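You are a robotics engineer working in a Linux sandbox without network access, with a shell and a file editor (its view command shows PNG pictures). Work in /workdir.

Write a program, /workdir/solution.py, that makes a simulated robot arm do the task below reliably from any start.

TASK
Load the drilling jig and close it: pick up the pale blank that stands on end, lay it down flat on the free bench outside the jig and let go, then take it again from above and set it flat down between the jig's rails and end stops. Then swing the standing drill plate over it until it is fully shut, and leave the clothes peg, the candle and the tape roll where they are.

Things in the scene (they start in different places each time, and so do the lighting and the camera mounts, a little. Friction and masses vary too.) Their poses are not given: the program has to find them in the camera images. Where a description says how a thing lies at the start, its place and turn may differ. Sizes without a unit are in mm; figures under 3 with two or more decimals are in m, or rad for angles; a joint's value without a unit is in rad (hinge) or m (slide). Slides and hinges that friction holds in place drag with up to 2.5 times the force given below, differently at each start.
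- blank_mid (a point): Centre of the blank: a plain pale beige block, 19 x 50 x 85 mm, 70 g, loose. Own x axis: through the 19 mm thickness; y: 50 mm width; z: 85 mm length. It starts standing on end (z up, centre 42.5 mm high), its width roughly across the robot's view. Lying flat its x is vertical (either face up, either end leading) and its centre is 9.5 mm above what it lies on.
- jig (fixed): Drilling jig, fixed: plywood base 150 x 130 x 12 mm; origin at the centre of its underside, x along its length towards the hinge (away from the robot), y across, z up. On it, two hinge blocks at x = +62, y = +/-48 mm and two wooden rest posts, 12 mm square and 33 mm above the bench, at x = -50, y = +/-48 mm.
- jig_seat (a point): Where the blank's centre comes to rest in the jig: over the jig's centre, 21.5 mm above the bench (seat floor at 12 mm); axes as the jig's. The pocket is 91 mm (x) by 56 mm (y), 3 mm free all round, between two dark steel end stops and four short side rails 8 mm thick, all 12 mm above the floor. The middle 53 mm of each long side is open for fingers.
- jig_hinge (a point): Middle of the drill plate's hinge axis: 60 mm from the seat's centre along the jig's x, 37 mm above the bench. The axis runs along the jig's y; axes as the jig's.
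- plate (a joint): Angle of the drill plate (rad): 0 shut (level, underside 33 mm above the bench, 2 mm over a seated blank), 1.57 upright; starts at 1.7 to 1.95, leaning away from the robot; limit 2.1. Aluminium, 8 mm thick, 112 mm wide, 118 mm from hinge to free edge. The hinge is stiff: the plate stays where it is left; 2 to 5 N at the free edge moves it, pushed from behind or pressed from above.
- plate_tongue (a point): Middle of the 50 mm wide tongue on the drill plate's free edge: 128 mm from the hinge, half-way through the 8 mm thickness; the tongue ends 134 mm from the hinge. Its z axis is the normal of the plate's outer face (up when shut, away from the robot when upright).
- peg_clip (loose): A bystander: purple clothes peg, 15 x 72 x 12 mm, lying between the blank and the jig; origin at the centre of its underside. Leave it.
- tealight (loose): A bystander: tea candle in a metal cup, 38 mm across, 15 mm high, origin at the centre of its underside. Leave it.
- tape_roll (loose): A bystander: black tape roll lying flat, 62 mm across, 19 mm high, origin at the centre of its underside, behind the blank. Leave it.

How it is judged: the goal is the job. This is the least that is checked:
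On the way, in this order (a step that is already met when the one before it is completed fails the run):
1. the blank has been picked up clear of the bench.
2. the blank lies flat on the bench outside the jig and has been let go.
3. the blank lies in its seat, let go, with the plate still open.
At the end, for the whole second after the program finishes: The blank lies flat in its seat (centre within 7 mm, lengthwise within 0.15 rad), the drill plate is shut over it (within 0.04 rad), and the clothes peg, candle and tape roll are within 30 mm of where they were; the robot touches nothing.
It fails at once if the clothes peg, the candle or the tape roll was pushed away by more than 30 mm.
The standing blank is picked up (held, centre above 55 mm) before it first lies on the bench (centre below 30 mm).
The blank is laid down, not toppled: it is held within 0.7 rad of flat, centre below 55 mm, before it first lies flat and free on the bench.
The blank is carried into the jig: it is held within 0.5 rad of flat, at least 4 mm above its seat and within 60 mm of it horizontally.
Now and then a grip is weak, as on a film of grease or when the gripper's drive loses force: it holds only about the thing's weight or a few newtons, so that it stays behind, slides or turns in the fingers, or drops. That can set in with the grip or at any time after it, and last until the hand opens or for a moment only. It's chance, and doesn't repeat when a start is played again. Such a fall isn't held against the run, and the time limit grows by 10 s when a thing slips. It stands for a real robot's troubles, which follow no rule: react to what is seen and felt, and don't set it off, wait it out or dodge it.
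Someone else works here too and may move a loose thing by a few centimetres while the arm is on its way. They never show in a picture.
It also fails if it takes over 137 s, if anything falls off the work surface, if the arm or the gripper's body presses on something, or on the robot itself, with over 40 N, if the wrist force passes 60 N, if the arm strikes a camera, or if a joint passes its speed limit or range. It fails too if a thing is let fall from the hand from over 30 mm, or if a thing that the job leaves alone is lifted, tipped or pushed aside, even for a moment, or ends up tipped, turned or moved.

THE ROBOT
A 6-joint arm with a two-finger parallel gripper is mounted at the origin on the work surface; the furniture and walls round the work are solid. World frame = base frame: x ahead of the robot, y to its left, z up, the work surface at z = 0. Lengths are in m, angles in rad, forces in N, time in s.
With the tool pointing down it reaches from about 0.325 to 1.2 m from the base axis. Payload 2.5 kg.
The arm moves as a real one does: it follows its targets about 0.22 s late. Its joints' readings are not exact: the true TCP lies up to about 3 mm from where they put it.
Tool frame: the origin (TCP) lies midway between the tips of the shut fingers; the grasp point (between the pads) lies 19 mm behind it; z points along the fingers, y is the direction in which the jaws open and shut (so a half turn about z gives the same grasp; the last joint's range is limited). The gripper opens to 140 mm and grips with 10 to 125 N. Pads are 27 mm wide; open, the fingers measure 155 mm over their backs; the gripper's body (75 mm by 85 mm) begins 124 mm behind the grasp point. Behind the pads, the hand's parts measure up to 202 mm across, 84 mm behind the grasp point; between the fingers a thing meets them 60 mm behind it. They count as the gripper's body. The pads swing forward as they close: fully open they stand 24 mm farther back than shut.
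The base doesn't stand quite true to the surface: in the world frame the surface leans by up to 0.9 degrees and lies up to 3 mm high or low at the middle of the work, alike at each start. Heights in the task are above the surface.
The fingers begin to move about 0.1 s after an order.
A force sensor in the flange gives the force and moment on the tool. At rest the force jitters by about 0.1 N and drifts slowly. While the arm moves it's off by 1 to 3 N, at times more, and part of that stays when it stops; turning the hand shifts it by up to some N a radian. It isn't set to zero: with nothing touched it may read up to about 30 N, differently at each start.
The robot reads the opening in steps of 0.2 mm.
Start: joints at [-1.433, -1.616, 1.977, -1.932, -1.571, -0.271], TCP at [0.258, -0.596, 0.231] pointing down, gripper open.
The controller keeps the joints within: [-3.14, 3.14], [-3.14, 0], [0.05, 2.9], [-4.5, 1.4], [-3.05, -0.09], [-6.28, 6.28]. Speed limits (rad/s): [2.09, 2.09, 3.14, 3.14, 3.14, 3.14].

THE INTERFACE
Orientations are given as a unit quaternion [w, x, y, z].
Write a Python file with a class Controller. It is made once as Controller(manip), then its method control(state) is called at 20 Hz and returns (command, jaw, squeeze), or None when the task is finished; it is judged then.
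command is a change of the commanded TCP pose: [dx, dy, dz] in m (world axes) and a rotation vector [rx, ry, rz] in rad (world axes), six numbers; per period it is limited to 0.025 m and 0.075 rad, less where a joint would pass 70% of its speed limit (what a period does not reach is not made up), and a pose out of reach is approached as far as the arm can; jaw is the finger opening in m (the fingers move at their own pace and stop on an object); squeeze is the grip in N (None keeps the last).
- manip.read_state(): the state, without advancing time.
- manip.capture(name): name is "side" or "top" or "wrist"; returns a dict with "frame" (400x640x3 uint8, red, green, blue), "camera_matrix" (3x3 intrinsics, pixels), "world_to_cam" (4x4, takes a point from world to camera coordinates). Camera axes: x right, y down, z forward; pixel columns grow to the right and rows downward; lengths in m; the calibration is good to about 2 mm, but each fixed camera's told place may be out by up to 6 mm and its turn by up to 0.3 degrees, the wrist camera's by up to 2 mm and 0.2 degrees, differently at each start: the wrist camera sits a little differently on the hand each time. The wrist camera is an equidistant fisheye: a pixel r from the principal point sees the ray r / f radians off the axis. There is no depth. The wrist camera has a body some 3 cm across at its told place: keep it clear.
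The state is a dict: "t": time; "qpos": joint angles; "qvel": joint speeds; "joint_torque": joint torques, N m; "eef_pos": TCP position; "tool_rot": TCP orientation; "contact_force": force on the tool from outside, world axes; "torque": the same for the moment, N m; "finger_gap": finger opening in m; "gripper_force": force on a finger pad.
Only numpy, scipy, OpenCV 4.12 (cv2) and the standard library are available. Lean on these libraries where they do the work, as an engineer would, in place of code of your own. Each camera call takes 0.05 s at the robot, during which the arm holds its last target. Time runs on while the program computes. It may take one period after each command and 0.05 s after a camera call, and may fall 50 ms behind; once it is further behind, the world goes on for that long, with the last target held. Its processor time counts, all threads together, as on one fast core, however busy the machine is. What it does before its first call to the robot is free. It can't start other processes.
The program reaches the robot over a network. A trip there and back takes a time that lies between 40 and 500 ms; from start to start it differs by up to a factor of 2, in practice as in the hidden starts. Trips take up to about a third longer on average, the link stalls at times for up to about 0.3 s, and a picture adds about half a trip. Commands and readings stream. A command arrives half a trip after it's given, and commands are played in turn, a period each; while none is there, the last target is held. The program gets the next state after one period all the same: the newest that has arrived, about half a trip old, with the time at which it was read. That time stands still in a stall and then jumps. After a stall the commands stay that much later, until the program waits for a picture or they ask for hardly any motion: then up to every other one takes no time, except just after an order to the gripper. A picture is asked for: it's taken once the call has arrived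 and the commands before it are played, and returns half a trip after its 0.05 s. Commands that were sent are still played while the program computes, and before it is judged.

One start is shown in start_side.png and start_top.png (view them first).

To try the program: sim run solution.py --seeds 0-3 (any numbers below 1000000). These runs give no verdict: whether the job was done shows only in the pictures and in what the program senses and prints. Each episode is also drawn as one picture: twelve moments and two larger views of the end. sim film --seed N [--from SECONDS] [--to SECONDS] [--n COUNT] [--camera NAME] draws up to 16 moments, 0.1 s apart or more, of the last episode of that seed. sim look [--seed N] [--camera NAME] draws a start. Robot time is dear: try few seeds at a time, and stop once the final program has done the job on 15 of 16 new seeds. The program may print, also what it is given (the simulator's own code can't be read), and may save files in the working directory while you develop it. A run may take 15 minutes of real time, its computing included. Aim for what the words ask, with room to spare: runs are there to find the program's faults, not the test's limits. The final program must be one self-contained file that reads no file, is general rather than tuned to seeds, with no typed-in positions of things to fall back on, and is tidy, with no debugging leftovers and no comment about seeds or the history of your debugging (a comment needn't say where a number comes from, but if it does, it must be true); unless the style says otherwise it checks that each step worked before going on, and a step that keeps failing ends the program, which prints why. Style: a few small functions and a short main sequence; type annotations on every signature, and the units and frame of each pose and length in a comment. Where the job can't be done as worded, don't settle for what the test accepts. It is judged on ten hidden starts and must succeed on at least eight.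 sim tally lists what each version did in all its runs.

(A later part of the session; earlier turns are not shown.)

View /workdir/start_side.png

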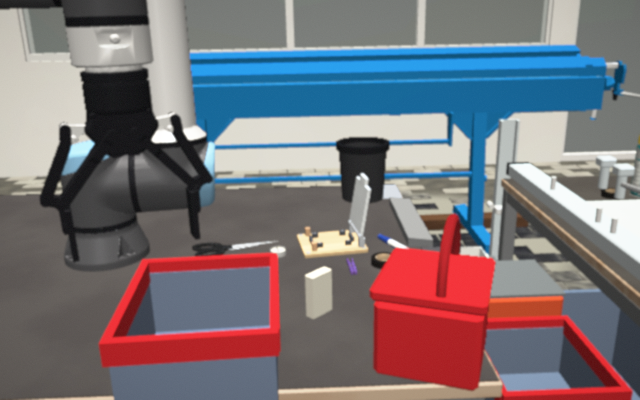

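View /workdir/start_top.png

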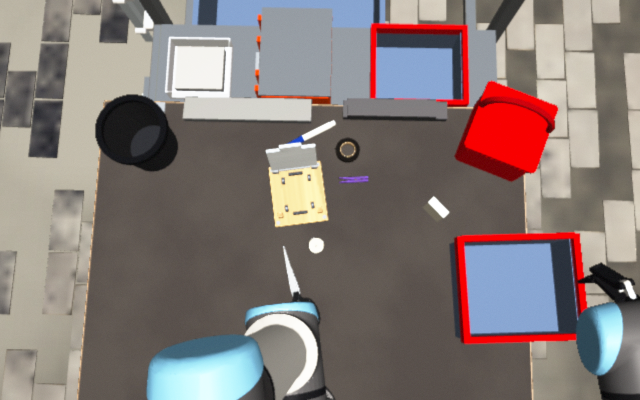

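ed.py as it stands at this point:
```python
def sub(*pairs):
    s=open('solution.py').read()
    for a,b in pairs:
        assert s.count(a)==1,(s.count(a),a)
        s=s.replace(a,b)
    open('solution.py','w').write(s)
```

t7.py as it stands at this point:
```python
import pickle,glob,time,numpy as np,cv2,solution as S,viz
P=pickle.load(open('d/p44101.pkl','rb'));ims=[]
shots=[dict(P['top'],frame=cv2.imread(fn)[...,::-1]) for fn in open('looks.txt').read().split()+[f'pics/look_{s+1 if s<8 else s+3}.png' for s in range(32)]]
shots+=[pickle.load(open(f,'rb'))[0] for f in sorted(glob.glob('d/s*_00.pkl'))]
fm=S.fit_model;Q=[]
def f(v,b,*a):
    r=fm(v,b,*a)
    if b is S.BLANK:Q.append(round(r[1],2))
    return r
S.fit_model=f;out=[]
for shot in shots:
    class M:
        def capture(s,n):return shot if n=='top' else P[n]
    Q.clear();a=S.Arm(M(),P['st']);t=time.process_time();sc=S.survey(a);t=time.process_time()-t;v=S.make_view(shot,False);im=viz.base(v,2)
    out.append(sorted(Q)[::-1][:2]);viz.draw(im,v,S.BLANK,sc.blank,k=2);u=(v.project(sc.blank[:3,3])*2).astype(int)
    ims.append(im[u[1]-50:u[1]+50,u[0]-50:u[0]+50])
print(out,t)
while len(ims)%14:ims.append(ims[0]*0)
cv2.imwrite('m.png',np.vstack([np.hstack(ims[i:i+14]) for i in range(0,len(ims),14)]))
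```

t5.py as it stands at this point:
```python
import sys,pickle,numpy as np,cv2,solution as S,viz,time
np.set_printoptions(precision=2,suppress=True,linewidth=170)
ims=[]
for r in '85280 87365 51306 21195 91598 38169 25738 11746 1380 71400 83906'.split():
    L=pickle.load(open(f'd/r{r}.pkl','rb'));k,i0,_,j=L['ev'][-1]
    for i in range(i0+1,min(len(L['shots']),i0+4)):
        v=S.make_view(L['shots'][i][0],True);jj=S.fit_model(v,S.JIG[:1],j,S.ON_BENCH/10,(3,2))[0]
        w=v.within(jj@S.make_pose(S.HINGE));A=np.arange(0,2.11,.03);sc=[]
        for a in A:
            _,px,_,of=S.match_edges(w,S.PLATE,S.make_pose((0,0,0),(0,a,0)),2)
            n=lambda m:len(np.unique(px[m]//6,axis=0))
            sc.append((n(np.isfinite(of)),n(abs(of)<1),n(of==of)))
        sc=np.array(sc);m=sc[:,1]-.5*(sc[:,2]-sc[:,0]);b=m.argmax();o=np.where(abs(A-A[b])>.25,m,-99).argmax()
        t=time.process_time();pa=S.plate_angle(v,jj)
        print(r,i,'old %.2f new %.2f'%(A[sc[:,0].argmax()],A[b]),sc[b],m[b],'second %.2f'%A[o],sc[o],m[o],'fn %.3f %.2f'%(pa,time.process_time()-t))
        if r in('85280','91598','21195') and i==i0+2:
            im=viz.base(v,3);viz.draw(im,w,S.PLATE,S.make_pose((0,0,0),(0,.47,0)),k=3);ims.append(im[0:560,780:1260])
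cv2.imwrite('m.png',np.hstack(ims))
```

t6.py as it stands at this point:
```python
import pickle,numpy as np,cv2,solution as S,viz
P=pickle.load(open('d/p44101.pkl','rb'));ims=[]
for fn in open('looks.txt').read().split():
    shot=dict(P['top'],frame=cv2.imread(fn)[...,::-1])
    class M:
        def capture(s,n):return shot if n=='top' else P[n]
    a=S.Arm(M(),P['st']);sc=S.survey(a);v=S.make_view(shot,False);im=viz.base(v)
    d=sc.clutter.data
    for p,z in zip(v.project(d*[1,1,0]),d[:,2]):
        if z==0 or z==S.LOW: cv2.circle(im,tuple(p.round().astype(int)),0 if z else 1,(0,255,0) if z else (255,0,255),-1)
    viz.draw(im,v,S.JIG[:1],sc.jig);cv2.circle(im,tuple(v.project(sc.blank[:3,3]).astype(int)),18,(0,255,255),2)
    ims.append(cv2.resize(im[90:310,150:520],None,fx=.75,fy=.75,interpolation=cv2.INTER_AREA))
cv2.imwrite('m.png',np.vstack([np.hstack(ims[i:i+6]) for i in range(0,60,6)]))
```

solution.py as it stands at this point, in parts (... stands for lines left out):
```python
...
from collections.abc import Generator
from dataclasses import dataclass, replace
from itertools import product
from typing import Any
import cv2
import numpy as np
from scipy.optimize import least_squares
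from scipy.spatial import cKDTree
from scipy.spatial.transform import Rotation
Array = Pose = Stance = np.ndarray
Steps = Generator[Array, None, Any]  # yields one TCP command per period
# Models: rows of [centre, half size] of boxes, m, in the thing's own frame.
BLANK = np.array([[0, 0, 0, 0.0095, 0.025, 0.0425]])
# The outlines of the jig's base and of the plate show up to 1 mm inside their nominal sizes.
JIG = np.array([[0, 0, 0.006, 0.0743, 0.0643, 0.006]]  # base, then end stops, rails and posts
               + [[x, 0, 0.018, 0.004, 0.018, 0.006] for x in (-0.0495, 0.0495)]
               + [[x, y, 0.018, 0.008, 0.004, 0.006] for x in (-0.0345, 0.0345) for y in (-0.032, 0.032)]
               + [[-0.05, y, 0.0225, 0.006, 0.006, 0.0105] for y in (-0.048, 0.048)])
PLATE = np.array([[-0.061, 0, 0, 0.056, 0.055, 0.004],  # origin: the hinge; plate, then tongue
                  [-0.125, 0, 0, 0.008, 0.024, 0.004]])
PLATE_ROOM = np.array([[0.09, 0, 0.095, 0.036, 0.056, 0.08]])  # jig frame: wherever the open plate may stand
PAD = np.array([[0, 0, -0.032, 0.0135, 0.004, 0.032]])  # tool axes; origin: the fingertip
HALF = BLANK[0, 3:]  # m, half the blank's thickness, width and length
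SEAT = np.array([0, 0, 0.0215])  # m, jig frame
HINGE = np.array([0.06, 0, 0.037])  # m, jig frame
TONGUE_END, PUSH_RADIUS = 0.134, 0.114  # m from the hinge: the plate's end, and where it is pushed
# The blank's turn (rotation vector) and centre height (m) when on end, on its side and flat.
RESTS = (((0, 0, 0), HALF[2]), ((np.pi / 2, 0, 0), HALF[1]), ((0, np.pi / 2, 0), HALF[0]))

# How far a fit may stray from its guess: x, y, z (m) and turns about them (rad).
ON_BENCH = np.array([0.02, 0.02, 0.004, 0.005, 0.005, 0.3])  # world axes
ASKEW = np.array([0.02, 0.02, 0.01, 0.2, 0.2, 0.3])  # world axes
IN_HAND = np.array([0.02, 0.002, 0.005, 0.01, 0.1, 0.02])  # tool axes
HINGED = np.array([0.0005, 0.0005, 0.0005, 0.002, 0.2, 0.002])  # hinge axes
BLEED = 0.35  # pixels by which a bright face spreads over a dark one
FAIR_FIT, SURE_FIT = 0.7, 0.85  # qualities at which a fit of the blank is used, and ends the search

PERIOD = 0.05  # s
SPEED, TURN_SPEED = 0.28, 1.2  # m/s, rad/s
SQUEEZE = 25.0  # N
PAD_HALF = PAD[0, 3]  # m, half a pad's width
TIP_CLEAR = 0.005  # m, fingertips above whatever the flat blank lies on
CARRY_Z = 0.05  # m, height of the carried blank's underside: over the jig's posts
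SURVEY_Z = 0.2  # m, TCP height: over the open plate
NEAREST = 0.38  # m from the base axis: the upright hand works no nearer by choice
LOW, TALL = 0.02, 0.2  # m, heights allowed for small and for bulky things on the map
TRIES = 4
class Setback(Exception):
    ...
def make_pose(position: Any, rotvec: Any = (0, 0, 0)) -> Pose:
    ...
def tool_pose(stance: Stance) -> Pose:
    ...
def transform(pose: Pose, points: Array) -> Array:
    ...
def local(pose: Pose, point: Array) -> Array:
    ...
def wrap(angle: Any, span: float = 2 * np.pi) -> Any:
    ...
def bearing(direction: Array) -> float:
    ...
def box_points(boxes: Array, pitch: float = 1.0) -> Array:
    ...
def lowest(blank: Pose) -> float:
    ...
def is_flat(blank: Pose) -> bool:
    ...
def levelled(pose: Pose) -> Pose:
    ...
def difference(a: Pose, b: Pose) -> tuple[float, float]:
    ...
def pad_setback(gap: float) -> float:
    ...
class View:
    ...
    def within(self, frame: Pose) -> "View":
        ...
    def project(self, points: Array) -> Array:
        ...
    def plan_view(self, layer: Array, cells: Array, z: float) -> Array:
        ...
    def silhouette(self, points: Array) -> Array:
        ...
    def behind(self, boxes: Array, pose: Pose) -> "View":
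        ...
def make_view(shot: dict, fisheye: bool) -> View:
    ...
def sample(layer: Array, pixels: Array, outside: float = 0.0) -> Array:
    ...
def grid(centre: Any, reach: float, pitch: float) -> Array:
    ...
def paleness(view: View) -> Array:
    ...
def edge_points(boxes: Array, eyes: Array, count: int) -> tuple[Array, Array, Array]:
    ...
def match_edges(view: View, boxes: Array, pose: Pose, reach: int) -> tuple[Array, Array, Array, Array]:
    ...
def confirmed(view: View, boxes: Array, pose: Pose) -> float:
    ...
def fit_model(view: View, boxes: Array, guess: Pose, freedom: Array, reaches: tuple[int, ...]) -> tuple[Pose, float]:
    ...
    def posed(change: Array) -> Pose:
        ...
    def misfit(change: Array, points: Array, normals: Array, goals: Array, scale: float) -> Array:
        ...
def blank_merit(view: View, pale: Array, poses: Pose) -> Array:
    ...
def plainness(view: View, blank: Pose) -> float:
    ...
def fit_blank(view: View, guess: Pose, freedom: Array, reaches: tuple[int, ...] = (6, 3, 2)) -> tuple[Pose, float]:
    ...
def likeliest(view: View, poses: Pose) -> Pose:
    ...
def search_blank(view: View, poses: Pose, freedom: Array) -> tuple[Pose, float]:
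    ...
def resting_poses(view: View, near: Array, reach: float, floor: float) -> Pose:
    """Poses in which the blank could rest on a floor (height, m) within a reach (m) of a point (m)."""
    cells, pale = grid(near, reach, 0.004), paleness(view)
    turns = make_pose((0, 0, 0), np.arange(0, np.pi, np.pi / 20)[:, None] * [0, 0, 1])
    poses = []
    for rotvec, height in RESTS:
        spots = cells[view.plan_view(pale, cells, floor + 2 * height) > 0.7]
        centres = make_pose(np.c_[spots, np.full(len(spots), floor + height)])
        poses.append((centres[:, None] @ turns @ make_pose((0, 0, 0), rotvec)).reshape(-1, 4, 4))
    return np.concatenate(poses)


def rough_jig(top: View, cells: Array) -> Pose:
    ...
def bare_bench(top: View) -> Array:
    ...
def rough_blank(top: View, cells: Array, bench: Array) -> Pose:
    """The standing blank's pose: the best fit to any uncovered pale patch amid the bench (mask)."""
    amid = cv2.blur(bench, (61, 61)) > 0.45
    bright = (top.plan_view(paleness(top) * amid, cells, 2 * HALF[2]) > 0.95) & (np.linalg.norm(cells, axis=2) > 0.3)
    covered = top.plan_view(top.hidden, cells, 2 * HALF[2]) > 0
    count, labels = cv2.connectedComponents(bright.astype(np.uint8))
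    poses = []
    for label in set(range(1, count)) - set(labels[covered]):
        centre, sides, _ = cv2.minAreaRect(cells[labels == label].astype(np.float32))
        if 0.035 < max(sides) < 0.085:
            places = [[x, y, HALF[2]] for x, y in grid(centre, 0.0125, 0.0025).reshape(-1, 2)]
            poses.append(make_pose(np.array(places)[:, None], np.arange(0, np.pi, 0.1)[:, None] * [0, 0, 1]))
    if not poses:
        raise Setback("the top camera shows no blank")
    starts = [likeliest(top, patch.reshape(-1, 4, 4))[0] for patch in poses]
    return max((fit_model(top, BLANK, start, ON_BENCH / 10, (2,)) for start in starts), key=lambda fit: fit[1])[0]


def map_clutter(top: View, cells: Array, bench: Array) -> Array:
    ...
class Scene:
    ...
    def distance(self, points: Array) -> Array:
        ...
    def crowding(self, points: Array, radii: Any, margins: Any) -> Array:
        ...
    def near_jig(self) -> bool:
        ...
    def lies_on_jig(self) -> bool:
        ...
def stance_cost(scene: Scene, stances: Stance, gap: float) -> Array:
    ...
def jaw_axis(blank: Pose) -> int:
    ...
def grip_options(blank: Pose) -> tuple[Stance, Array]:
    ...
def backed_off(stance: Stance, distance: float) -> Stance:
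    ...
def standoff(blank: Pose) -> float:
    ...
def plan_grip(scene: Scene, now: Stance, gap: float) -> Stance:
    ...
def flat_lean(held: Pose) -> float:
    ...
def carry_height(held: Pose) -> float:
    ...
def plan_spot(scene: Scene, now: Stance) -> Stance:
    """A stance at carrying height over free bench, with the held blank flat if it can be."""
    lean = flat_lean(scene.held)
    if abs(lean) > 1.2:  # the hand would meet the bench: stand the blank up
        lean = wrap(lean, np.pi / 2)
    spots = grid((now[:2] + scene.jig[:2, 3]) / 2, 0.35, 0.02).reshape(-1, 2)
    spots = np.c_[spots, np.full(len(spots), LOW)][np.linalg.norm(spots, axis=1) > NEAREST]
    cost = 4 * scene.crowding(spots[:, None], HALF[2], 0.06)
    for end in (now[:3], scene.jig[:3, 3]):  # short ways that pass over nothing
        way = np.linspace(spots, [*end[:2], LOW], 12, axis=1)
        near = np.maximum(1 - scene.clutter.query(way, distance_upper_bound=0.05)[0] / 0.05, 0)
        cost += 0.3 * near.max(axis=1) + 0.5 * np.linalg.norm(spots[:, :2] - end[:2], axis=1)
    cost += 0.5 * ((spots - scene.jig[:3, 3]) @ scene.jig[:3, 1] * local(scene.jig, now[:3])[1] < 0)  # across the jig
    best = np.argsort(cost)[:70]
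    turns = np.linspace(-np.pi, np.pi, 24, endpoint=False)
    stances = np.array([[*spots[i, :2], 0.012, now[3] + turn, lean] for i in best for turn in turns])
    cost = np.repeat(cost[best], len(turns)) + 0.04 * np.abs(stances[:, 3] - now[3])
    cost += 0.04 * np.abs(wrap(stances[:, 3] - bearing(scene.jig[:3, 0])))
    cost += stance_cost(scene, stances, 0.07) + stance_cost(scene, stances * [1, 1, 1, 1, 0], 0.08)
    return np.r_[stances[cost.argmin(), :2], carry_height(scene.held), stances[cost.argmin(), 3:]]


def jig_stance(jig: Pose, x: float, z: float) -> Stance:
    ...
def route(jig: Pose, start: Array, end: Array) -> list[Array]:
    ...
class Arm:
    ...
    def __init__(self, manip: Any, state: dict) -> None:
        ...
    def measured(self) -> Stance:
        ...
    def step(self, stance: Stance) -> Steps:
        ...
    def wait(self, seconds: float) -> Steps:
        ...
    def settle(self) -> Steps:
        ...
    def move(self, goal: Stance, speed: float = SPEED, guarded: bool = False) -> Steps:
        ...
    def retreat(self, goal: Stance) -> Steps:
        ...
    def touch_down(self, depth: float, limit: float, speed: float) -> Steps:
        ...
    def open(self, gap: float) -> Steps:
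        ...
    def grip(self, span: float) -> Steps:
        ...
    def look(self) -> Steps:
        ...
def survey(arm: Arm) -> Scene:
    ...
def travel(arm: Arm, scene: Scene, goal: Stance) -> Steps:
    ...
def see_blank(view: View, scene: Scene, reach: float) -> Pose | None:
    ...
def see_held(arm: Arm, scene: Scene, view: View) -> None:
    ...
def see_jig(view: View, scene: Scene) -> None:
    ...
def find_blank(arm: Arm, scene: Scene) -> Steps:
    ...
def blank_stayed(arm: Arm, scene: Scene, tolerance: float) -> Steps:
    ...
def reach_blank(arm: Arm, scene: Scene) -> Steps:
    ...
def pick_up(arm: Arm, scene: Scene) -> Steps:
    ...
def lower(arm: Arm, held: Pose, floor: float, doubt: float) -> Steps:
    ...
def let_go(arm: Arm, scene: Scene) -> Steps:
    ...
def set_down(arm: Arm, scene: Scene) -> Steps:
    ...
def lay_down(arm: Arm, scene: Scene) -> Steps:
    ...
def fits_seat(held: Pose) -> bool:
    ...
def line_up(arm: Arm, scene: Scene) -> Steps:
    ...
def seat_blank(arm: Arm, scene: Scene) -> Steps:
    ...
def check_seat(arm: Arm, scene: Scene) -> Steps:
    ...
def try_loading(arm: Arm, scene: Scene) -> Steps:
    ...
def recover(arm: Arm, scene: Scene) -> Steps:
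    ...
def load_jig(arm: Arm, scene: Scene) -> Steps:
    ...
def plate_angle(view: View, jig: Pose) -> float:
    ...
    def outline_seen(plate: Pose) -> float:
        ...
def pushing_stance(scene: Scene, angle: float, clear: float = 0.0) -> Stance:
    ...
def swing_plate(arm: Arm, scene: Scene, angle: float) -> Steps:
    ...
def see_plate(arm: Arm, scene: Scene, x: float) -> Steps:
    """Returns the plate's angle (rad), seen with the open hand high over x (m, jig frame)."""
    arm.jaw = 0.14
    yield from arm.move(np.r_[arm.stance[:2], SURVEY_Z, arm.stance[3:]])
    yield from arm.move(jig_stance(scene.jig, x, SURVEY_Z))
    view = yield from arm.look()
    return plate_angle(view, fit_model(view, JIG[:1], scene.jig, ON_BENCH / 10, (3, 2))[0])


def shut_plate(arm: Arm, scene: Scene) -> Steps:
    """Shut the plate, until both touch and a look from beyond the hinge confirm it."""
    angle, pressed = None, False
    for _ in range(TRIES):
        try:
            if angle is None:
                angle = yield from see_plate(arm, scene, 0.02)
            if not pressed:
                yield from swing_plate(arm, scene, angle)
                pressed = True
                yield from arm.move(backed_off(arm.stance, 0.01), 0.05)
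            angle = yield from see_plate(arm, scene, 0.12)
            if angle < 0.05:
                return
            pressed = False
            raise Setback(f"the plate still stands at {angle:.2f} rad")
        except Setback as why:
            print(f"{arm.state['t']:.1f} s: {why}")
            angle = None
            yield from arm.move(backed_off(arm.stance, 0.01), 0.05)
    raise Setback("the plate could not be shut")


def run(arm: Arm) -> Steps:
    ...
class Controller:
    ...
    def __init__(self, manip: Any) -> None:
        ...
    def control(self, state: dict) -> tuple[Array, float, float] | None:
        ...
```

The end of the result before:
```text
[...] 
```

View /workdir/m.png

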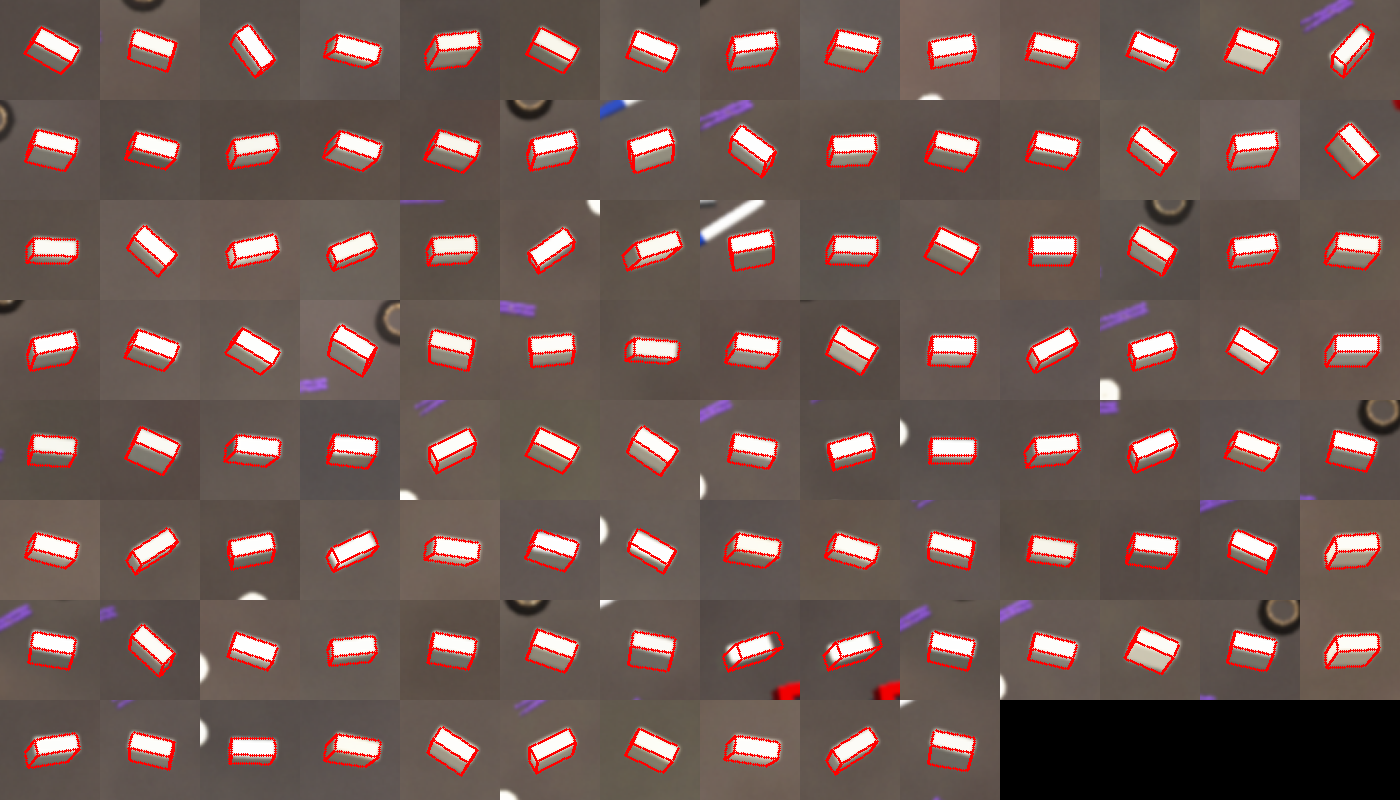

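```bash
cd /workdir; python3 - <<'E'
from ed import sub
sub(('''            places = [[x, y, HALF[2]] for x, y in grid(centre, 0.0125, 0.0025).reshape(-1, 2)]
            poses.append(make_pose(np.array(places)[:, None], np.arange(0, np.pi, 0.1)[:, None] * [0, 0, 1]))
    if not poses:''','''            for offset in (0, -0.006, 0.006):  # m: a lit side face may have widened the patch
                yaw = np.radians(degrees) + (sides[0] > sides[1]) * np.pi / 2
                guesses.append(make_pose((*centre, HALF[2]), (0, 0, yaw)) @ make_pose((offset, 0, 0)))
    if not guesses:'''),
("    poses = []\n    for label","    guesses = []\n    for label"),("centre, sides, _ = cv2","centre, sides, degrees = cv2"),
('''    starts = [likeliest(top, patch.reshape(-1, 4, 4))[0] for patch in poses]
    return max((fit_model(top, BLANK, start, ON_BENCH / 10, (2,)) for start in starts), key=lambda fit: fit[1])[0]
''','''    fits = [fit_model(top, BLANK, guess, ON_BENCH * [1, 1, 0.1, 0.1, 0.1, 1], (3, 2)) for guess in guesses]
    return max(fits, key=lambda fit: fit[1])[0]
'''))
E
sed -i 's/out.append(sorted(Q)\[::-1\]\[:2\])/out.append((sorted(np.reshape(Q,(-1,3)).max(1).tolist())[::-1]+[0])[:2])/; s/^print(out,t)/o=np.array(out);print(np.sort(o[:,0])[:8],np.sort(o[:,1])[-5:],np.sort(o[:,0]-o[:,1])[:6],t)/' t7.py; OMP_NUM_THREADS=1 python3 t7.py
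```

View /workdir/m.png

```text
[0.8  0.85 0.93 0.98 1.   1.   1.   1.  ] [0.57 0.57 0.57 0.57 0.57] [0.27 0.3  0.4  0.43 0.43 0.43] 0.24247999999999692
```

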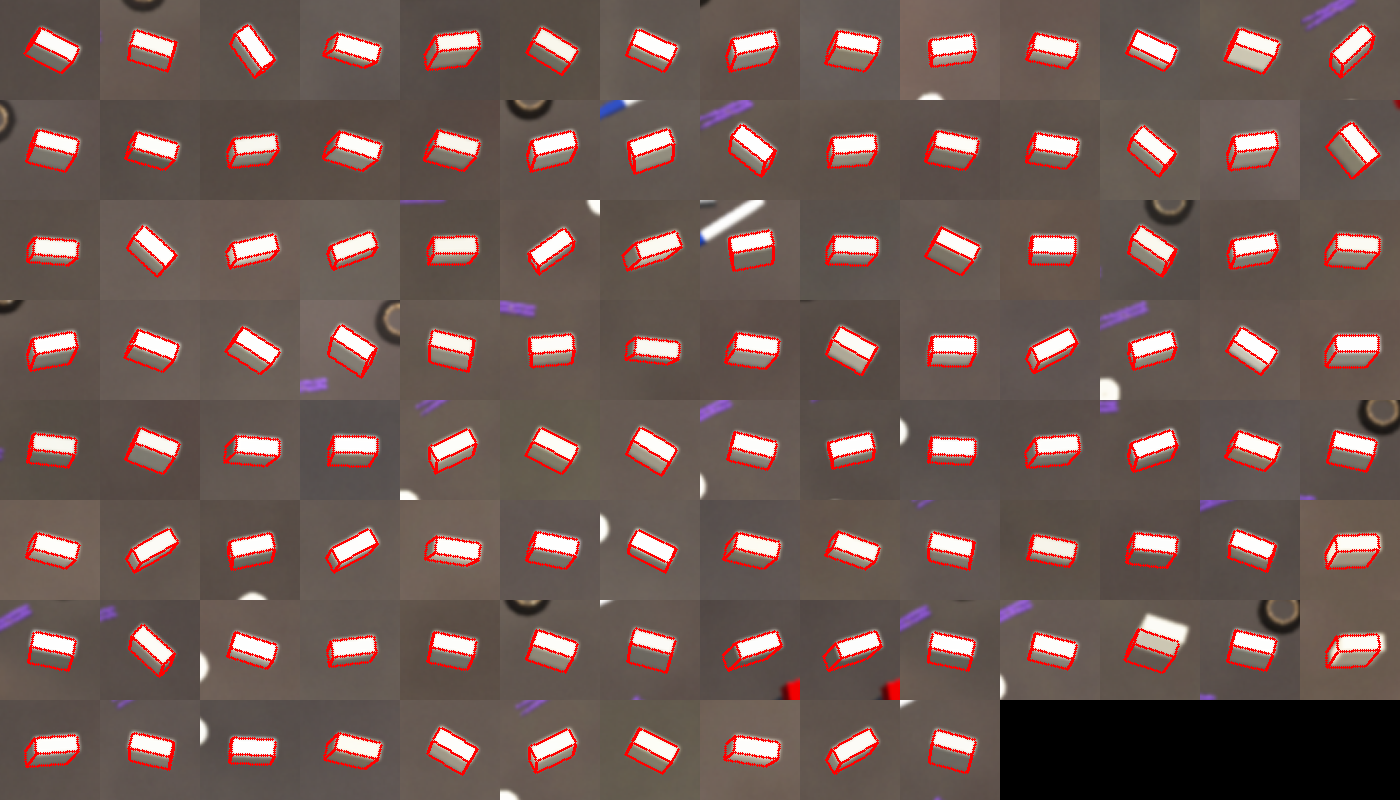

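```bash
cd /workdir; sed -i 's/for offset in (0, -0.006, 0.006)/for offset in (0, -0.009, 0.009)/' solution.py; OMP_NUM_THREADS=1 python3 t7.py; sim run solution.py --seeds 52,1000-1003 2>&1 || true
```

```text
[0.78 0.8  0.9  1.   1.   1.   1.   1.  ] [0.57 0.57 0.57 0.6  0.6 ] [0.23 0.3  0.37 0.4  0.4  0.43] 0.23302955700000183
seed 52: ran (73.08 s, 1.84 s of it while the program computed)
  peaks (forces smoothed over 0.04 s; joint_speed as a share of its limit): {'wrist_N': 23.67, 'joint_speed': 0.64}
  printed:
    Done: the blank is seated and the plate is shut.
seed 1000: ran (75.22 s, 1.56 s of it while the program computed)
  peaks (forces smoothed over 0.04 s; joint_speed as a share of its limit): {'wrist_N': 29.99, 'joint_speed': 0.39}; upsets: ['blank was moved 30 mm at 2.8 s']
  printed:
    Done: the blank is seated and the plate is shut.
seed 1001: ran (70.83 s, 1.19 s of it while the program computed)
  peaks (forces smoothed over 0.04 s; joint_speed as a share of its limit): {'wrist_N': 16.73, 'joint_speed': 0.47}; upsets: ['blank was moved 31 mm at 7.5 s']
  printed:
    Done: the blank is seated and the plate is shut.
seed 1002: ran (78.93 s, 1.6 s of it while the program computed)
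  peaks (forces smoothed over 0.04 s; joint_speed as a share of its limit): {'wrist_N': 20.72, 'joint_speed': 0.4}
  printed:
    Done: the blank is seated and the plate is shut.
seed 1003: ran (122.9 s, 2.94 s of it while the program computed)
  peaks (forces smoothed over 0.04 s; joint_speed as a share of its limit): {'wrist_N': 24.98, 'joint_speed': 0.49}; upsets: ['blank was moved 34 mm at 2.9 s']
  printed:
    70.8 s: the plate still stands at 0.05 rad
    87.1 s: the plate still stands at 0.05 rad
    103.5 s: the plate still stands at 0.05 rad
    119.8 s: the plate still stands at 0.05 rad
    Stopped: the plate could not be shut.
seed 52 drawn, picture: /workdir/pics/film_30_52.png
seed 1000 drawn, picture: /workdir/pics/film_30_1000.png
seed 1001 drawn, picture: /workdir/pics/film_30_1001.png
seed 1002 drawn, picture: /workdir/pics/film_30_1002.png
seed 1003 drawn, picture: /workdir/pics/film_30_1003.png
5 run
```

```bash
cd /workdir; cat solution.py dbg.py | sed 's/if angle < 0.05:/if True:/' > dev.py; sim run dev.py --seeds 1003 | tail -14 | cut -c1-170; ls -t d/r*.pkl | head -1
```

```text
    41.4 see_jig #10 ('[482.6013  98.5043  -4.1816] up=[0.004 0.001 1.   ] yaw=1.665', 0.85) cpu0.10
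    43.2 see_held #11 (array([-0.1863,  0.6956, -6.5916]), 0.016, 0.93, 1.0) cpu0.02
    43.2 see_jig #11 ('[482.3741  98.5279  -5.4815] up=[-0.005 -0.001  1.   ] yaw=1.667', 0.85) cpu0.10
    48.5 lower (0.00737078115069182, np.float64(0.006518542529357111))
    51.2 see_blank #12 ('[482.6718  98.4514  18.6582] up=[1. 0. 0.] yaw=1.669', 0.93, 1.0) cpu0.02
    51.2 see_jig #12 ('[482.3545  98.5492  -5.678 ] up=[-0.007  0.001  1.   ] yaw=1.667', 0.91) cpu0.09
    51.2 check_seat (True, array([ 0.1463, -0.1099, 24.3378]), (0.0028436450057411316, 0.006556012219597379))
    53.9 plate_angle #13 (1.8913558521445333, 0.3836477987421384) cpu0.57
    67.7 swing_plate [-0.0394 -0.0002  0.0428]
    71.0 plate_angle #14 (0.04962708454458409, 0.6518518518518519) cpu0.53
    Done: the blank is seated and the plate is shut.
    d/r18657.pkl
seed 1003 drawn, picture: /workdir/pics/film_31_1003.png
1 run
d/r18657.pkl
```

```bash
cd /workdir; cat > t8.py <<'E'
import pickle,glob,numpy as np,cv2,solution as S,viz
np.set_printoptions(precision=3,suppress=True,linewidth=170)
for r in '18657 85280 87365 51306 21195 91598 38169 25738 11746 1380 15546 30056'.split():
    L=pickle.load(open(f'd/r{r}.pkl','rb'));k,i0,_,j=L['ev'][-1];i=i0+2
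    v=S.make_view(L['shots'][i][0],True);out=[]
    for fr in (S.ON_BENCH/10,S.ON_BENCH,S.ON_BENCH*[1,1,1,.01,.01,1]):
        jj=S.fit_model(v,S.JIG[:1],S.levelled(j),fr,(3,2))[0];w=v.within(jj@S.make_pose(S.HINGE))
        for h in (S.HINGED,S.HINGED*[.01,.01,.01,.01,1,.01]):
            p,q=S.fit_model(w,S.PLATE,np.eye(4),h,(3,2));out.append('%.3f(%.2f)'%(np.arctan2(p[0,2],p[0,0]),q))
    print(r,out,(jj-j)[:3,3]*1000)
    if r=='18657':
        im=viz.base(v,4);viz.draw(im,w,S.PLATE,np.eye(4),k=4);viz.draw(im,v,S.JIG[:1],jj,(0,255,0),4);cv2.imwrite('m.png',im[0:700,1050:1680])
        for st,c,_ in L['log']:
            if 66<st['t']<68.4: print(round(st['t'],2),round(st['eef_pos'][2]*1000,2),st['contact_force'].round(1)) if int(st['t']*20)%3==0 else 0
E
python3 t8.py
```

View /workdir/m.png

```text
18657 ['0.048(0.77)', '0.032(0.62)', '0.046(0.76)', '0.032(0.63)', '0.048(0.77)', '0.032(0.62)'] [0.632 0.056 0.01 ]
66.03 39.06 [ 4.3 18.5 22.4]
66.17 38.88 [ 4.  18.7 22.4]
66.3 38.71 [ 4.2 18.6 22.5]
66.47 38.52 [ 3.7 18.8 22.2]
66.62 38.33 [ 3.9 18.6 22.7]
66.75 38.18 [ 3.7 18.8 22.7]
66.9 37.97 [ 3.3 18.3 23.5]
67.07 37.8 [ 3.  18.5 23.5]
67.22 37.6 [ 3.3 18.5 23.3]
67.37 37.43 [ 3.  18.3 23.3]
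67.52 37.25 [ 2.8 18.4 23.4]
67.54 37.19 [ 2.9 18.3 23.5]
67.67 37.13 [-0.  18.7 28.8]
67.8 37.04 [-3.1 18.7 33.9]
67.96 36.97 [-6.8 19.  40.3]
68.12 37.13 [-2.5 19.  28.2]
68.26 37.57 [ 0.5 19.3 18.1]
85280 ['0.022(0.79)', '0.021(0.79)', '0.037(0.79)', '0.030(0.79)', '0.032(0.76)', '0.030(0.79)'] [ 0.213  0.489 -0.992]
87365 ['0.011(0.74)', '0.014(0.76)', '0.015(0.74)', '0.021(0.76)', '0.015(0.74)', '0.020(0.76)'] [ 0.79   1.521 -0.6  ]
51306 ['0.010(0.79)', '0.012(0.79)', '0.016(0.78)', '0.019(0.79)', '0.016(0.78)', '0.019(0.79)'] [ 0.813  0.984 -0.854]
21195 ['0.021(0.76)', '0.021(0.76)', '0.014(0.76)', '0.015(0.77)', '0.014(0.76)', '0.016(0.77)'] [0.548 0.765 0.847]
91598 ['0.019(0.79)', '0.016(0.79)', '0.016(0.79)', '0.013(0.79)', '0.016(0.79)', '0.013(0.79)'] [0.388 0.067 0.415]
38169 ['0.022(0.79)', '0.023(0.79)', '0.023(0.79)', '0.023(0.79)', '0.023(0.79)', '0.024(0.79)'] [ 0.547  0.994 -0.151]
25738 ['0.011(0.79)', '0.011(0.79)', '0.015(0.79)', '0.014(0.78)', '0.014(0.79)', '0.015(0.79)'] [ 1.252  0.997 -0.47 ]
11746 ['0.019(0.77)', '0.021(0.77)', '0.019(0.77)', '0.020(0.77)', '0.019(0.77)', '0.021(0.77)'] [0.671 1.233 0.041]
1380 ['0.023(0.75)', '0.025(0.74)', '0.023(0.75)', '0.024(0.74)', '0.023(0.75)', '0.024(0.74)'] [0.749 0.317 0.088]
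15546 ['0.014(0.76)', '0.014(0.76)', '0.021(0.76)', '0.022(0.76)', '0.021(0.76)', '0.022(0.76)'] [ 0.68   0.302 -0.977]
30056 ['0.021(0.76)', '0.023(0.76)', '0.020(0.76)', '0.021(0.76)', '0.020(0.76)', '0.022(0.77)'] [0.831 0.209 0.208]
```

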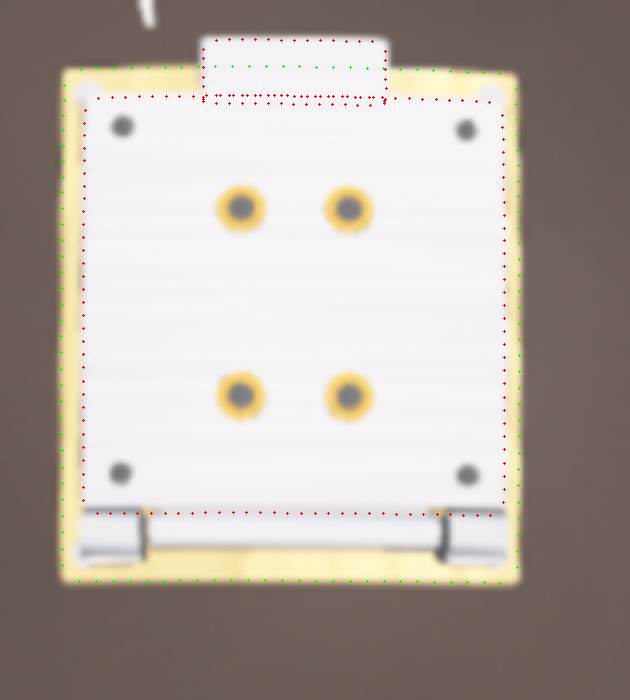

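```bash
cd /workdir; python3 - <<'E'
from ed import sub
sub(("[[-0.061, 0, 0, 0.056, 0.055, 0.004],","[[-0.061, 0, 0, 0.0566, 0.0554, 0.004],"),
("[-0.125, 0, 0, 0.008, 0.024, 0.004]","[-0.1256, 0, 0, 0.008, 0.0244, 0.004]"),
("HINGED = np.array([0.0005, 0.0005, 0.0005, 0.002, 0.2, 0.002])","HINGED = np.array([0.0001, 0.0002, 0.0001, 0.001, 0.2, 0.001])"))
E
sed -i "s/for r in '85280 87365/for r in '18657 15546 30056 85280 87365/; /^        if r in/,/^cv2.imw/d; s/'fn %.3f %.2f'%(pa,time.process_time()-t)/'fn %.3f %.2f'%(pa,S.confirmed(w,S.PLATE,S.make_pose((0,0,0),(0,pa,0))))/" t5.py; OMP_NUM_THREADS=1 python3 t5.py | awk '{print $1,$2,$(NF-1),$NF}' | paste - - - - -
```

```text
18657 13 1.873 0.73	18657 14 0.013 0.77	15546 23 1.702 0.86	15546 24 -0.008 0.79	30056 11 1.929 0.81
30056 12 -0.000 0.79	85280 12 1.846 0.66	85280 13 -0.002 0.76	85280 14 -0.007 0.67	87365 12 1.719 0.86
87365 13 -0.007 0.78	51306 12 1.737 0.74	51306 13 -0.012 0.79	21195 13 1.861 0.72	21195 14 -0.001 0.78
21195 15 0.007 0.72	91598 16 1.884 0.76	91598 17 -0.005 0.79	91598 18 -0.007 0.78	38169 12 1.762 0.79
38169 13 -0.002 0.79	25738 12 1.844 0.76	25738 13 -0.009 0.79	11746 13 1.850 0.68	11746 14 -0.001 0.75
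1380 12 1.824 0.69	1380 13 0.002 0.77	71400 14 1.895 0.84	71400 15 0.004 0.78	83906 12 1.771 0.82
83906 13 -0.010 0.74
```

```bash
cd /workdir; sed -i 's/if angle < 0.05:/if angle < 0.04:/' solution.py; sim run solution.py --seeds 2000-2005
```

```text
seed 2000: ran (83.96 s, 1.49 s of it while the program computed)
  peaks (forces smoothed over 0.04 s; joint_speed as a share of its limit): {'wrist_N': 29.3, 'joint_speed': 0.41}; upsets: ['blank was moved 18 mm at 2.9 s']
  printed:
    35.5 s: the blank slipped out of the fingers
    Done: the blank is seated and the plate is shut.
seed 2001: ran (73.42 s, 1.13 s of it while the program computed)
  peaks (forces smoothed over 0.04 s; joint_speed as a share of its limit): {'wrist_N': 29.01, 'joint_speed': 0.44}
  printed:
    Done: the blank is seated and the plate is shut.
seed 2002: ran (67.18 s, 2.08 s of it while the program computed)
  peaks (forces smoothed over 0.04 s; joint_speed as a share of its limit): {'wrist_N': 19.82, 'joint_speed': 0.41}
  printed:
    Done: the blank is seated and the plate is shut.
seed 2003: ran (75.23 s, 1.21 s of it while the program computed)
  peaks (forces smoothed over 0.04 s; joint_speed as a share of its limit): {'wrist_N': 27.22, 'joint_speed': 0.52}
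  printed:
    Done: the blank is seated and the plate is shut.
seed 2004: ran (73.11 s, 1.74 s of it while the program computed)
  peaks (forces smoothed over 0.04 s; joint_speed as a share of its limit): {'wrist_N': 20.48, 'joint_speed': 0.43}; upsets: ['blank was moved 35 mm at 2.8 s']
  printed:
    Done: the blank is seated and the plate is shut.
seed 2005: ran (76.2 s, 1.26 s of it while the program computed)
  peaks (forces smoothed over 0.04 s; joint_speed as a share of its limit): {'wrist_N': 28.62, 'joint_speed': 0.42}; upsets: ['blank was moved 27 mm at 7.4 s']
  printed:
    Done: the blank is seated and the plate is shut.
seed 2000 drawn, picture: /workdir/pics/film_37_2000.png
seed 2001 drawn, picture: /workdir/pics/film_37_2001.png
seed 2002 drawn, picture: /workdir/pics/film_37_2002.png
seed 2003 drawn, picture: /workdir/pics/film_37_2003.png
seed 2004 drawn, picture: /workdir/pics/film_37_2004.png
seed 2005 drawn, picture: /workdir/pics/film_37_2005.png
6 run
```

```bash
cd /workdir; sim run solution.py --seeds 2006-2010
```

View /workdir/pics/film_37_2000.png

```text
seed 2006: stopped at 54.39 s: the arm or the gripper's body pressed on something with over 40 N (gripper body on plant_pot_c10) (54.39 s, 0.72 s of it while the program computed)
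  peaks (forces smoothed over 0.04 s; joint_speed as a share of its limit): {'wrist_N': 44.2, 'joint_speed': 0.44}; upsets: ['blank was moved 24 mm at 2.9 s']
seed 2007: ran (72.09 s, 1.28 s of it while the program computed)
  peaks (forces smoothed over 0.04 s; joint_speed as a share of its limit): {'wrist_N': 25.83, 'joint_speed': 0.44}; upsets: ['blank was moved 34 mm at 3.2 s']
  printed:
    Done: the blank is seated and the plate is shut.
seed 2008: ran (72.98 s, 1.78 s of it while the program computed)
  peaks (forces smoothed over 0.04 s; joint_speed as a share of its limit): {'wrist_N': 30.42, 'joint_speed': 0.56}
  printed:
    Done: the blank is seated and the plate is shut.
seed 2009: ran (79.6 s, 1.33 s of it while the program computed)
  peaks (forces smoothed over 0.04 s; joint_speed as a share of its limit): {'wrist_N': 25.07, 'joint_speed': 0.51}; upsets: ['blank was moved 31 mm at 3.6 s']
  printed:
    Done: the blank is seated and the plate is shut.
seed 2010: ran (71.58 s, 1.18 s of it while the program computed)
  peaks (forces smoothed over 0.04 s; joint_speed as a share of its limit): {'wrist_N': 22.5, 'joint_speed': 0.55}
  printed:
    Done: the blank is seated and the plate is shut.
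seed 2006 drawn, picture: /workdir/pics/film_42_2006.png
seed 2007 drawn, picture: /workdir/pics/film_42_2007.png
seed 2008 drawn, picture: /workdir/pics/film_42_2008.png
seed 2009 drawn, picture: /workdir/pics/film_42_2009.png
seed 2010 drawn, picture: /workdir/pics/film_42_2010.png
5 run
```

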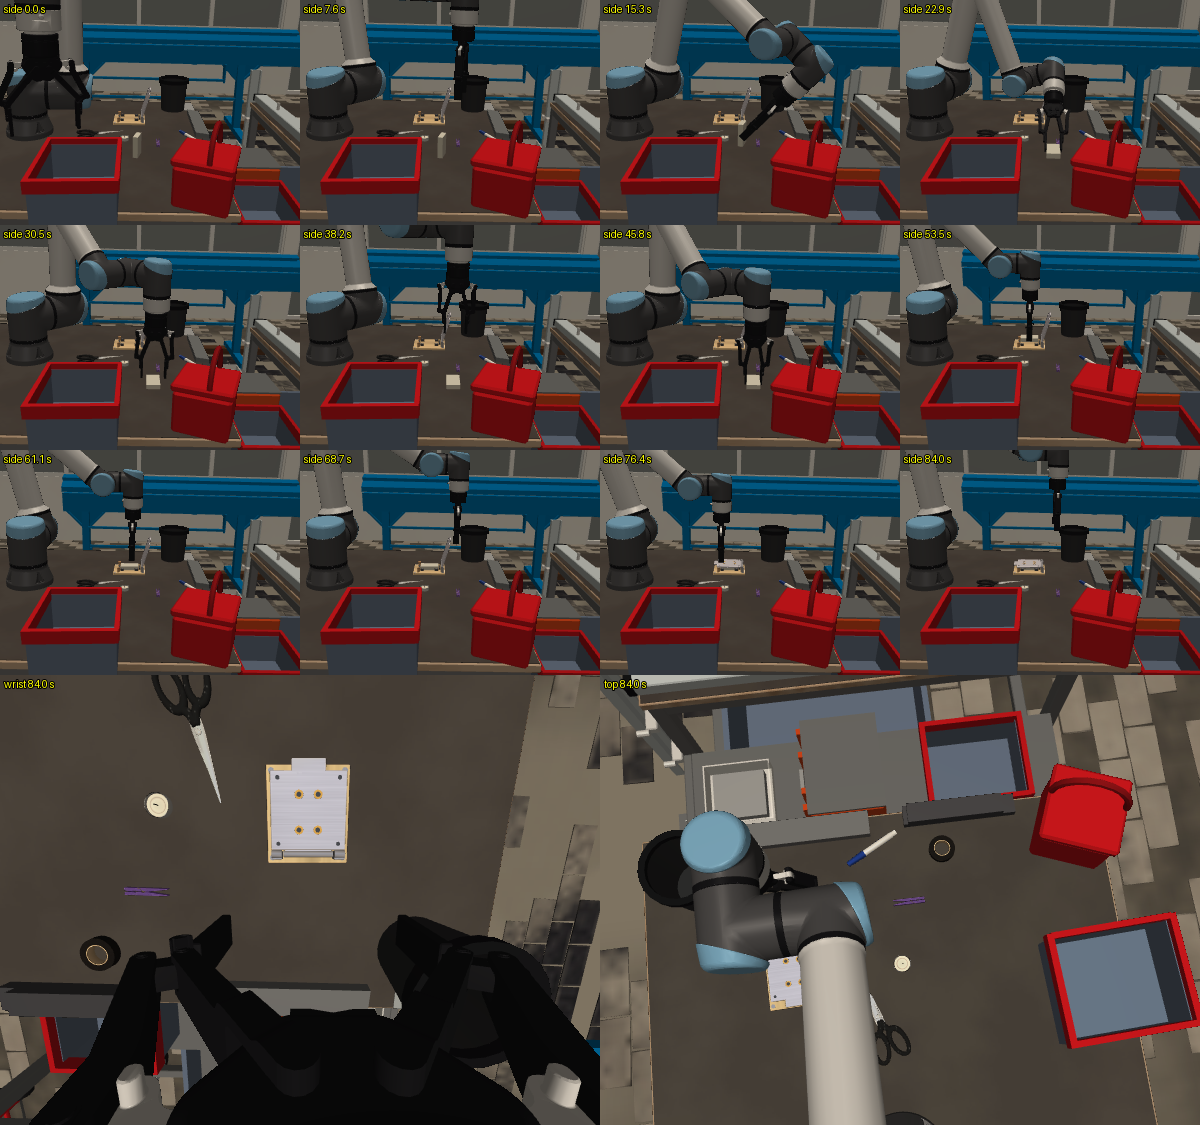

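View /workdir/pics/film_42_2006.png

```bash
cd /workdir; sim look --seed 2006 --camera top; sim film --seed 2006 --from 47 --to 54.4 --n 8 --camera wrist
```

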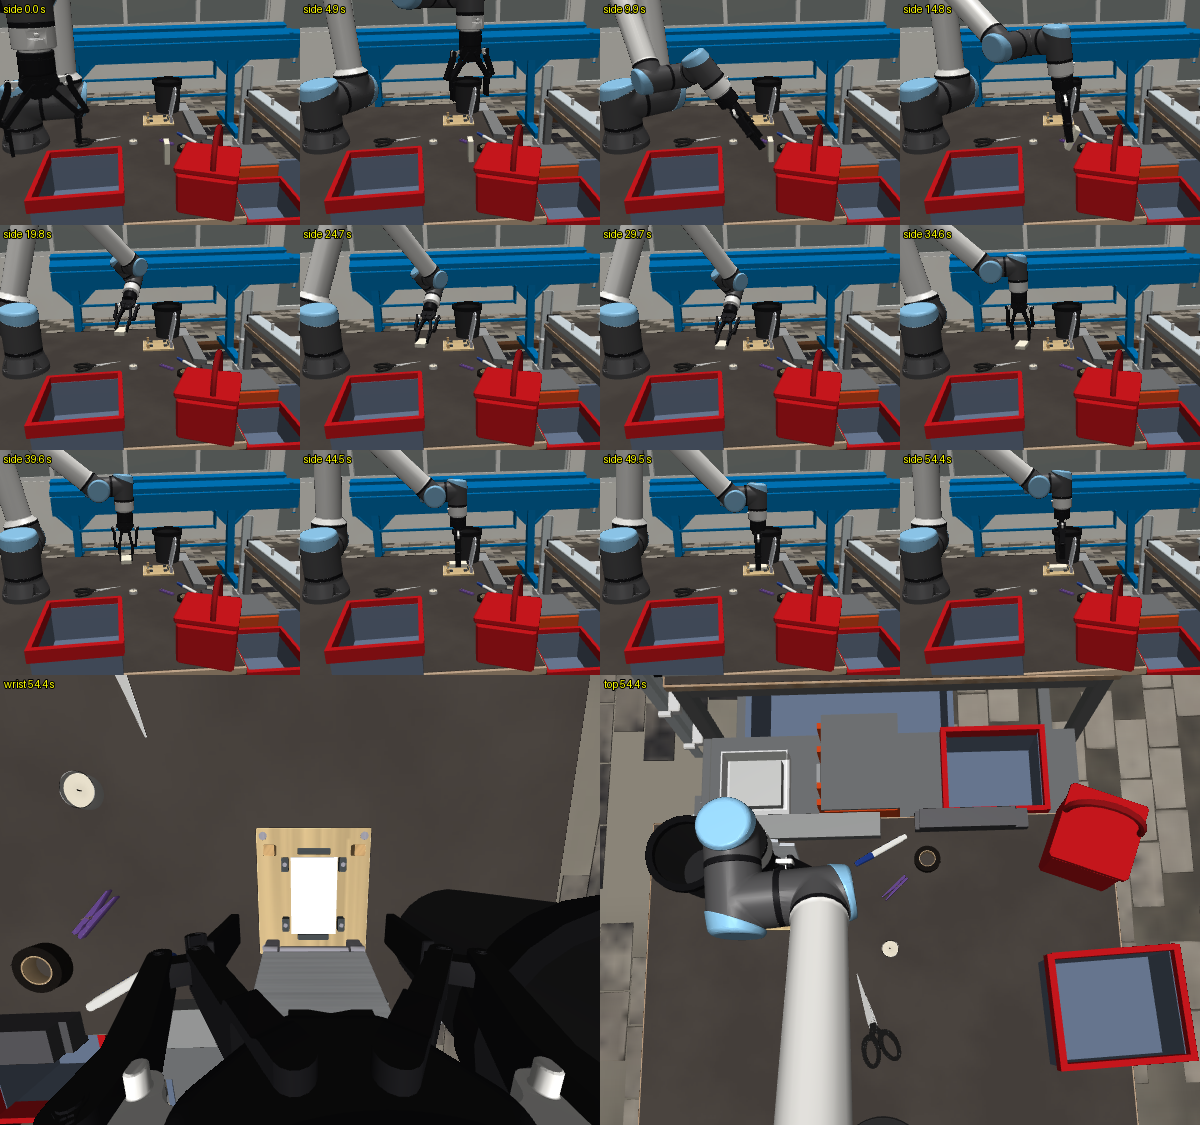

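```text
picture: /workdir/pics/look_95.png
picture: /workdir/pics/part_2_2006.png
```

```bash
cd /workdir; python3 - <<'E'
from ed import sub
sub(('''    arm.jaw = 0.14
    yield from arm.move(np.r_[arm.stance[:2], SURVEY_Z, arm.stance[3:]])
    yield from arm.move(jig_stance(scene.jig, x, SURVEY_Z))
''','''    yield from arm.move(np.r_[arm.stance[:2], SURVEY_Z, arm.stance[3:]])
    arm.jaw = 0.14  # only up here: the open hand is wide
    yield from arm.move(jig_stance(scene.jig, x, SURVEY_Z))
    yield from arm.open(0.14)
'''),
('''    for end in (now[:3], scene.jig[:3, 3]):  # short ways that pass over nothing
''','''    for end in (now[:3], scene.jig[:3, 3]):  # short ways: the blank over nothing, the hand clear of bulky things
'''),
('''        cost += 0.3 * near.max(axis=1) + 0.5''','''        beside = np.maximum(1 - scene.clutter.query(way + [0, 0, 0.15], distance_upper_bound=0.13)[0] / 0.13, 0)
        cost += 0.3 * near.max(axis=1) + 3 * np.sum(beside ** 2, axis=1) + 0.5'''))
E
grep -n "beside" solution.py | awk '{print length}'
cat > t9.py <<'E'
import pickle,numpy as np,cv2,solution as S
np.set_printoptions(precision=3,suppress=True,linewidth=170)
P=pickle.load(open('d/p44101.pkl','rb'));rows=[]
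names=list(range(40,100))+list(range(32))+[2006]
for nm,fn in zip(names,open('looks.txt').read().split()+[f'pics/look_{s+1 if s<8 else s+3}.png' for s in range(32)]+['pics/look_95.png']):
    shot=dict(P['top'],frame=cv2.imread(fn)[...,::-1])
    class M:
        def capture(s,n):return shot if n=='top' else P[n]
    a=S.Arm(M(),P['st']);sc=S.survey(a);v=S.make_view(shot,False)
    m=cv2.morphologyEx((v.image.max(2)<.72*np.median(v.image.max(2)[150:300,200:450])).astype(np.uint8),cv2.MORPH_OPEN,np.ones((15,15)));m[:,220:]=0;m[220:]=0;m[:70]=0
    cells=S.grid((.6,.4),.25,.002);c=cells[v.plan_view(m.astype(np.float32),cells,.164)>.5];d=np.array([.68,.73]);pot=c[(c@d)>(c@d).max()-.002].mean(0)-.085*d
    l=S.local(sc.jig,np.r_[pot,0])[:2]
    g=S.plan_grip(sc,a.stance,.09);sc.held=np.linalg.inv(S.tool_pose(g))@sc.blank;s=S.plan_spot(sc,g)
    rows.append([nm,*l,np.linalg.norm(l-[.02,.067])-.085,np.linalg.norm(l-[.15,.008])-.085,*s[:2],s[4],S.stance_cost(sc,g[None],.09)[0],S.stance_cost(sc,np.r_[s[:2],.012,s[3:]][None],.07)[0],sc.distance(np.r_[s[:2],.02][None])[0]])
R=np.array(rows);print(R[np.argsort(R[:,3])[:8]]);print(R[np.argsort(R[:,4])[:4]]);print('across',(R[:,6]>.25).sum(),'max costs',np.sort(R[:,8])[-6:],np.sort(R[:,9])[-6:],'spot room',np.sort(R[:,10])[:6])
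E
OMP_NUM_THREADS=1 python3 t9.py
```

```text
116
131
[[92.     0.029  0.182  0.03   0.127  0.482 -0.137  0.785  0.     0.049  0.102]
 [63.     0.106  0.15   0.034  0.064  0.505  0.05   0.96   0.     0.     0.095]
 [13.     0.052  0.187  0.039  0.119  0.494 -0.14   0.785  0.     0.     0.109]
 [ 2.     0.077  0.181  0.042  0.103  0.388 -0.142  0.873  0.     0.     0.321]
 [19.     0.077  0.181  0.043  0.103  0.515 -0.096  0.873  0.     0.045  0.104]
 [79.     0.072  0.189  0.047  0.112  0.355  0.256  1.047  0.     0.01   0.103]
 [31.     0.072  0.189  0.048  0.112  0.386  0.184  0.873  0.     0.     0.098]
 [93.     0.134  0.151  0.057  0.059  0.364 -0.152  0.96   0.     0.     0.316]]
[[48.     0.185  0.09   0.082  0.004  0.539  0.102  0.873  0.     0.     0.11 ]
 [97.     0.224  0.088  0.12   0.024  0.553 -0.19   0.873  0.     0.     0.105]
 [ 8.     0.176  0.126  0.082  0.036  0.48  -0.135 -0.785  0.004  0.     0.102]
 [84.     0.203  0.127  0.108  0.045  0.551 -0.247  0.96   0.     0.     0.107]]
across 2 max costs [0.018 0.032 0.045 0.047 0.05  0.707] [0.119 0.186 0.34  0.341 0.443 0.445] spot room [0.091 0.093 0.095 0.095 0.095 0.095]
```

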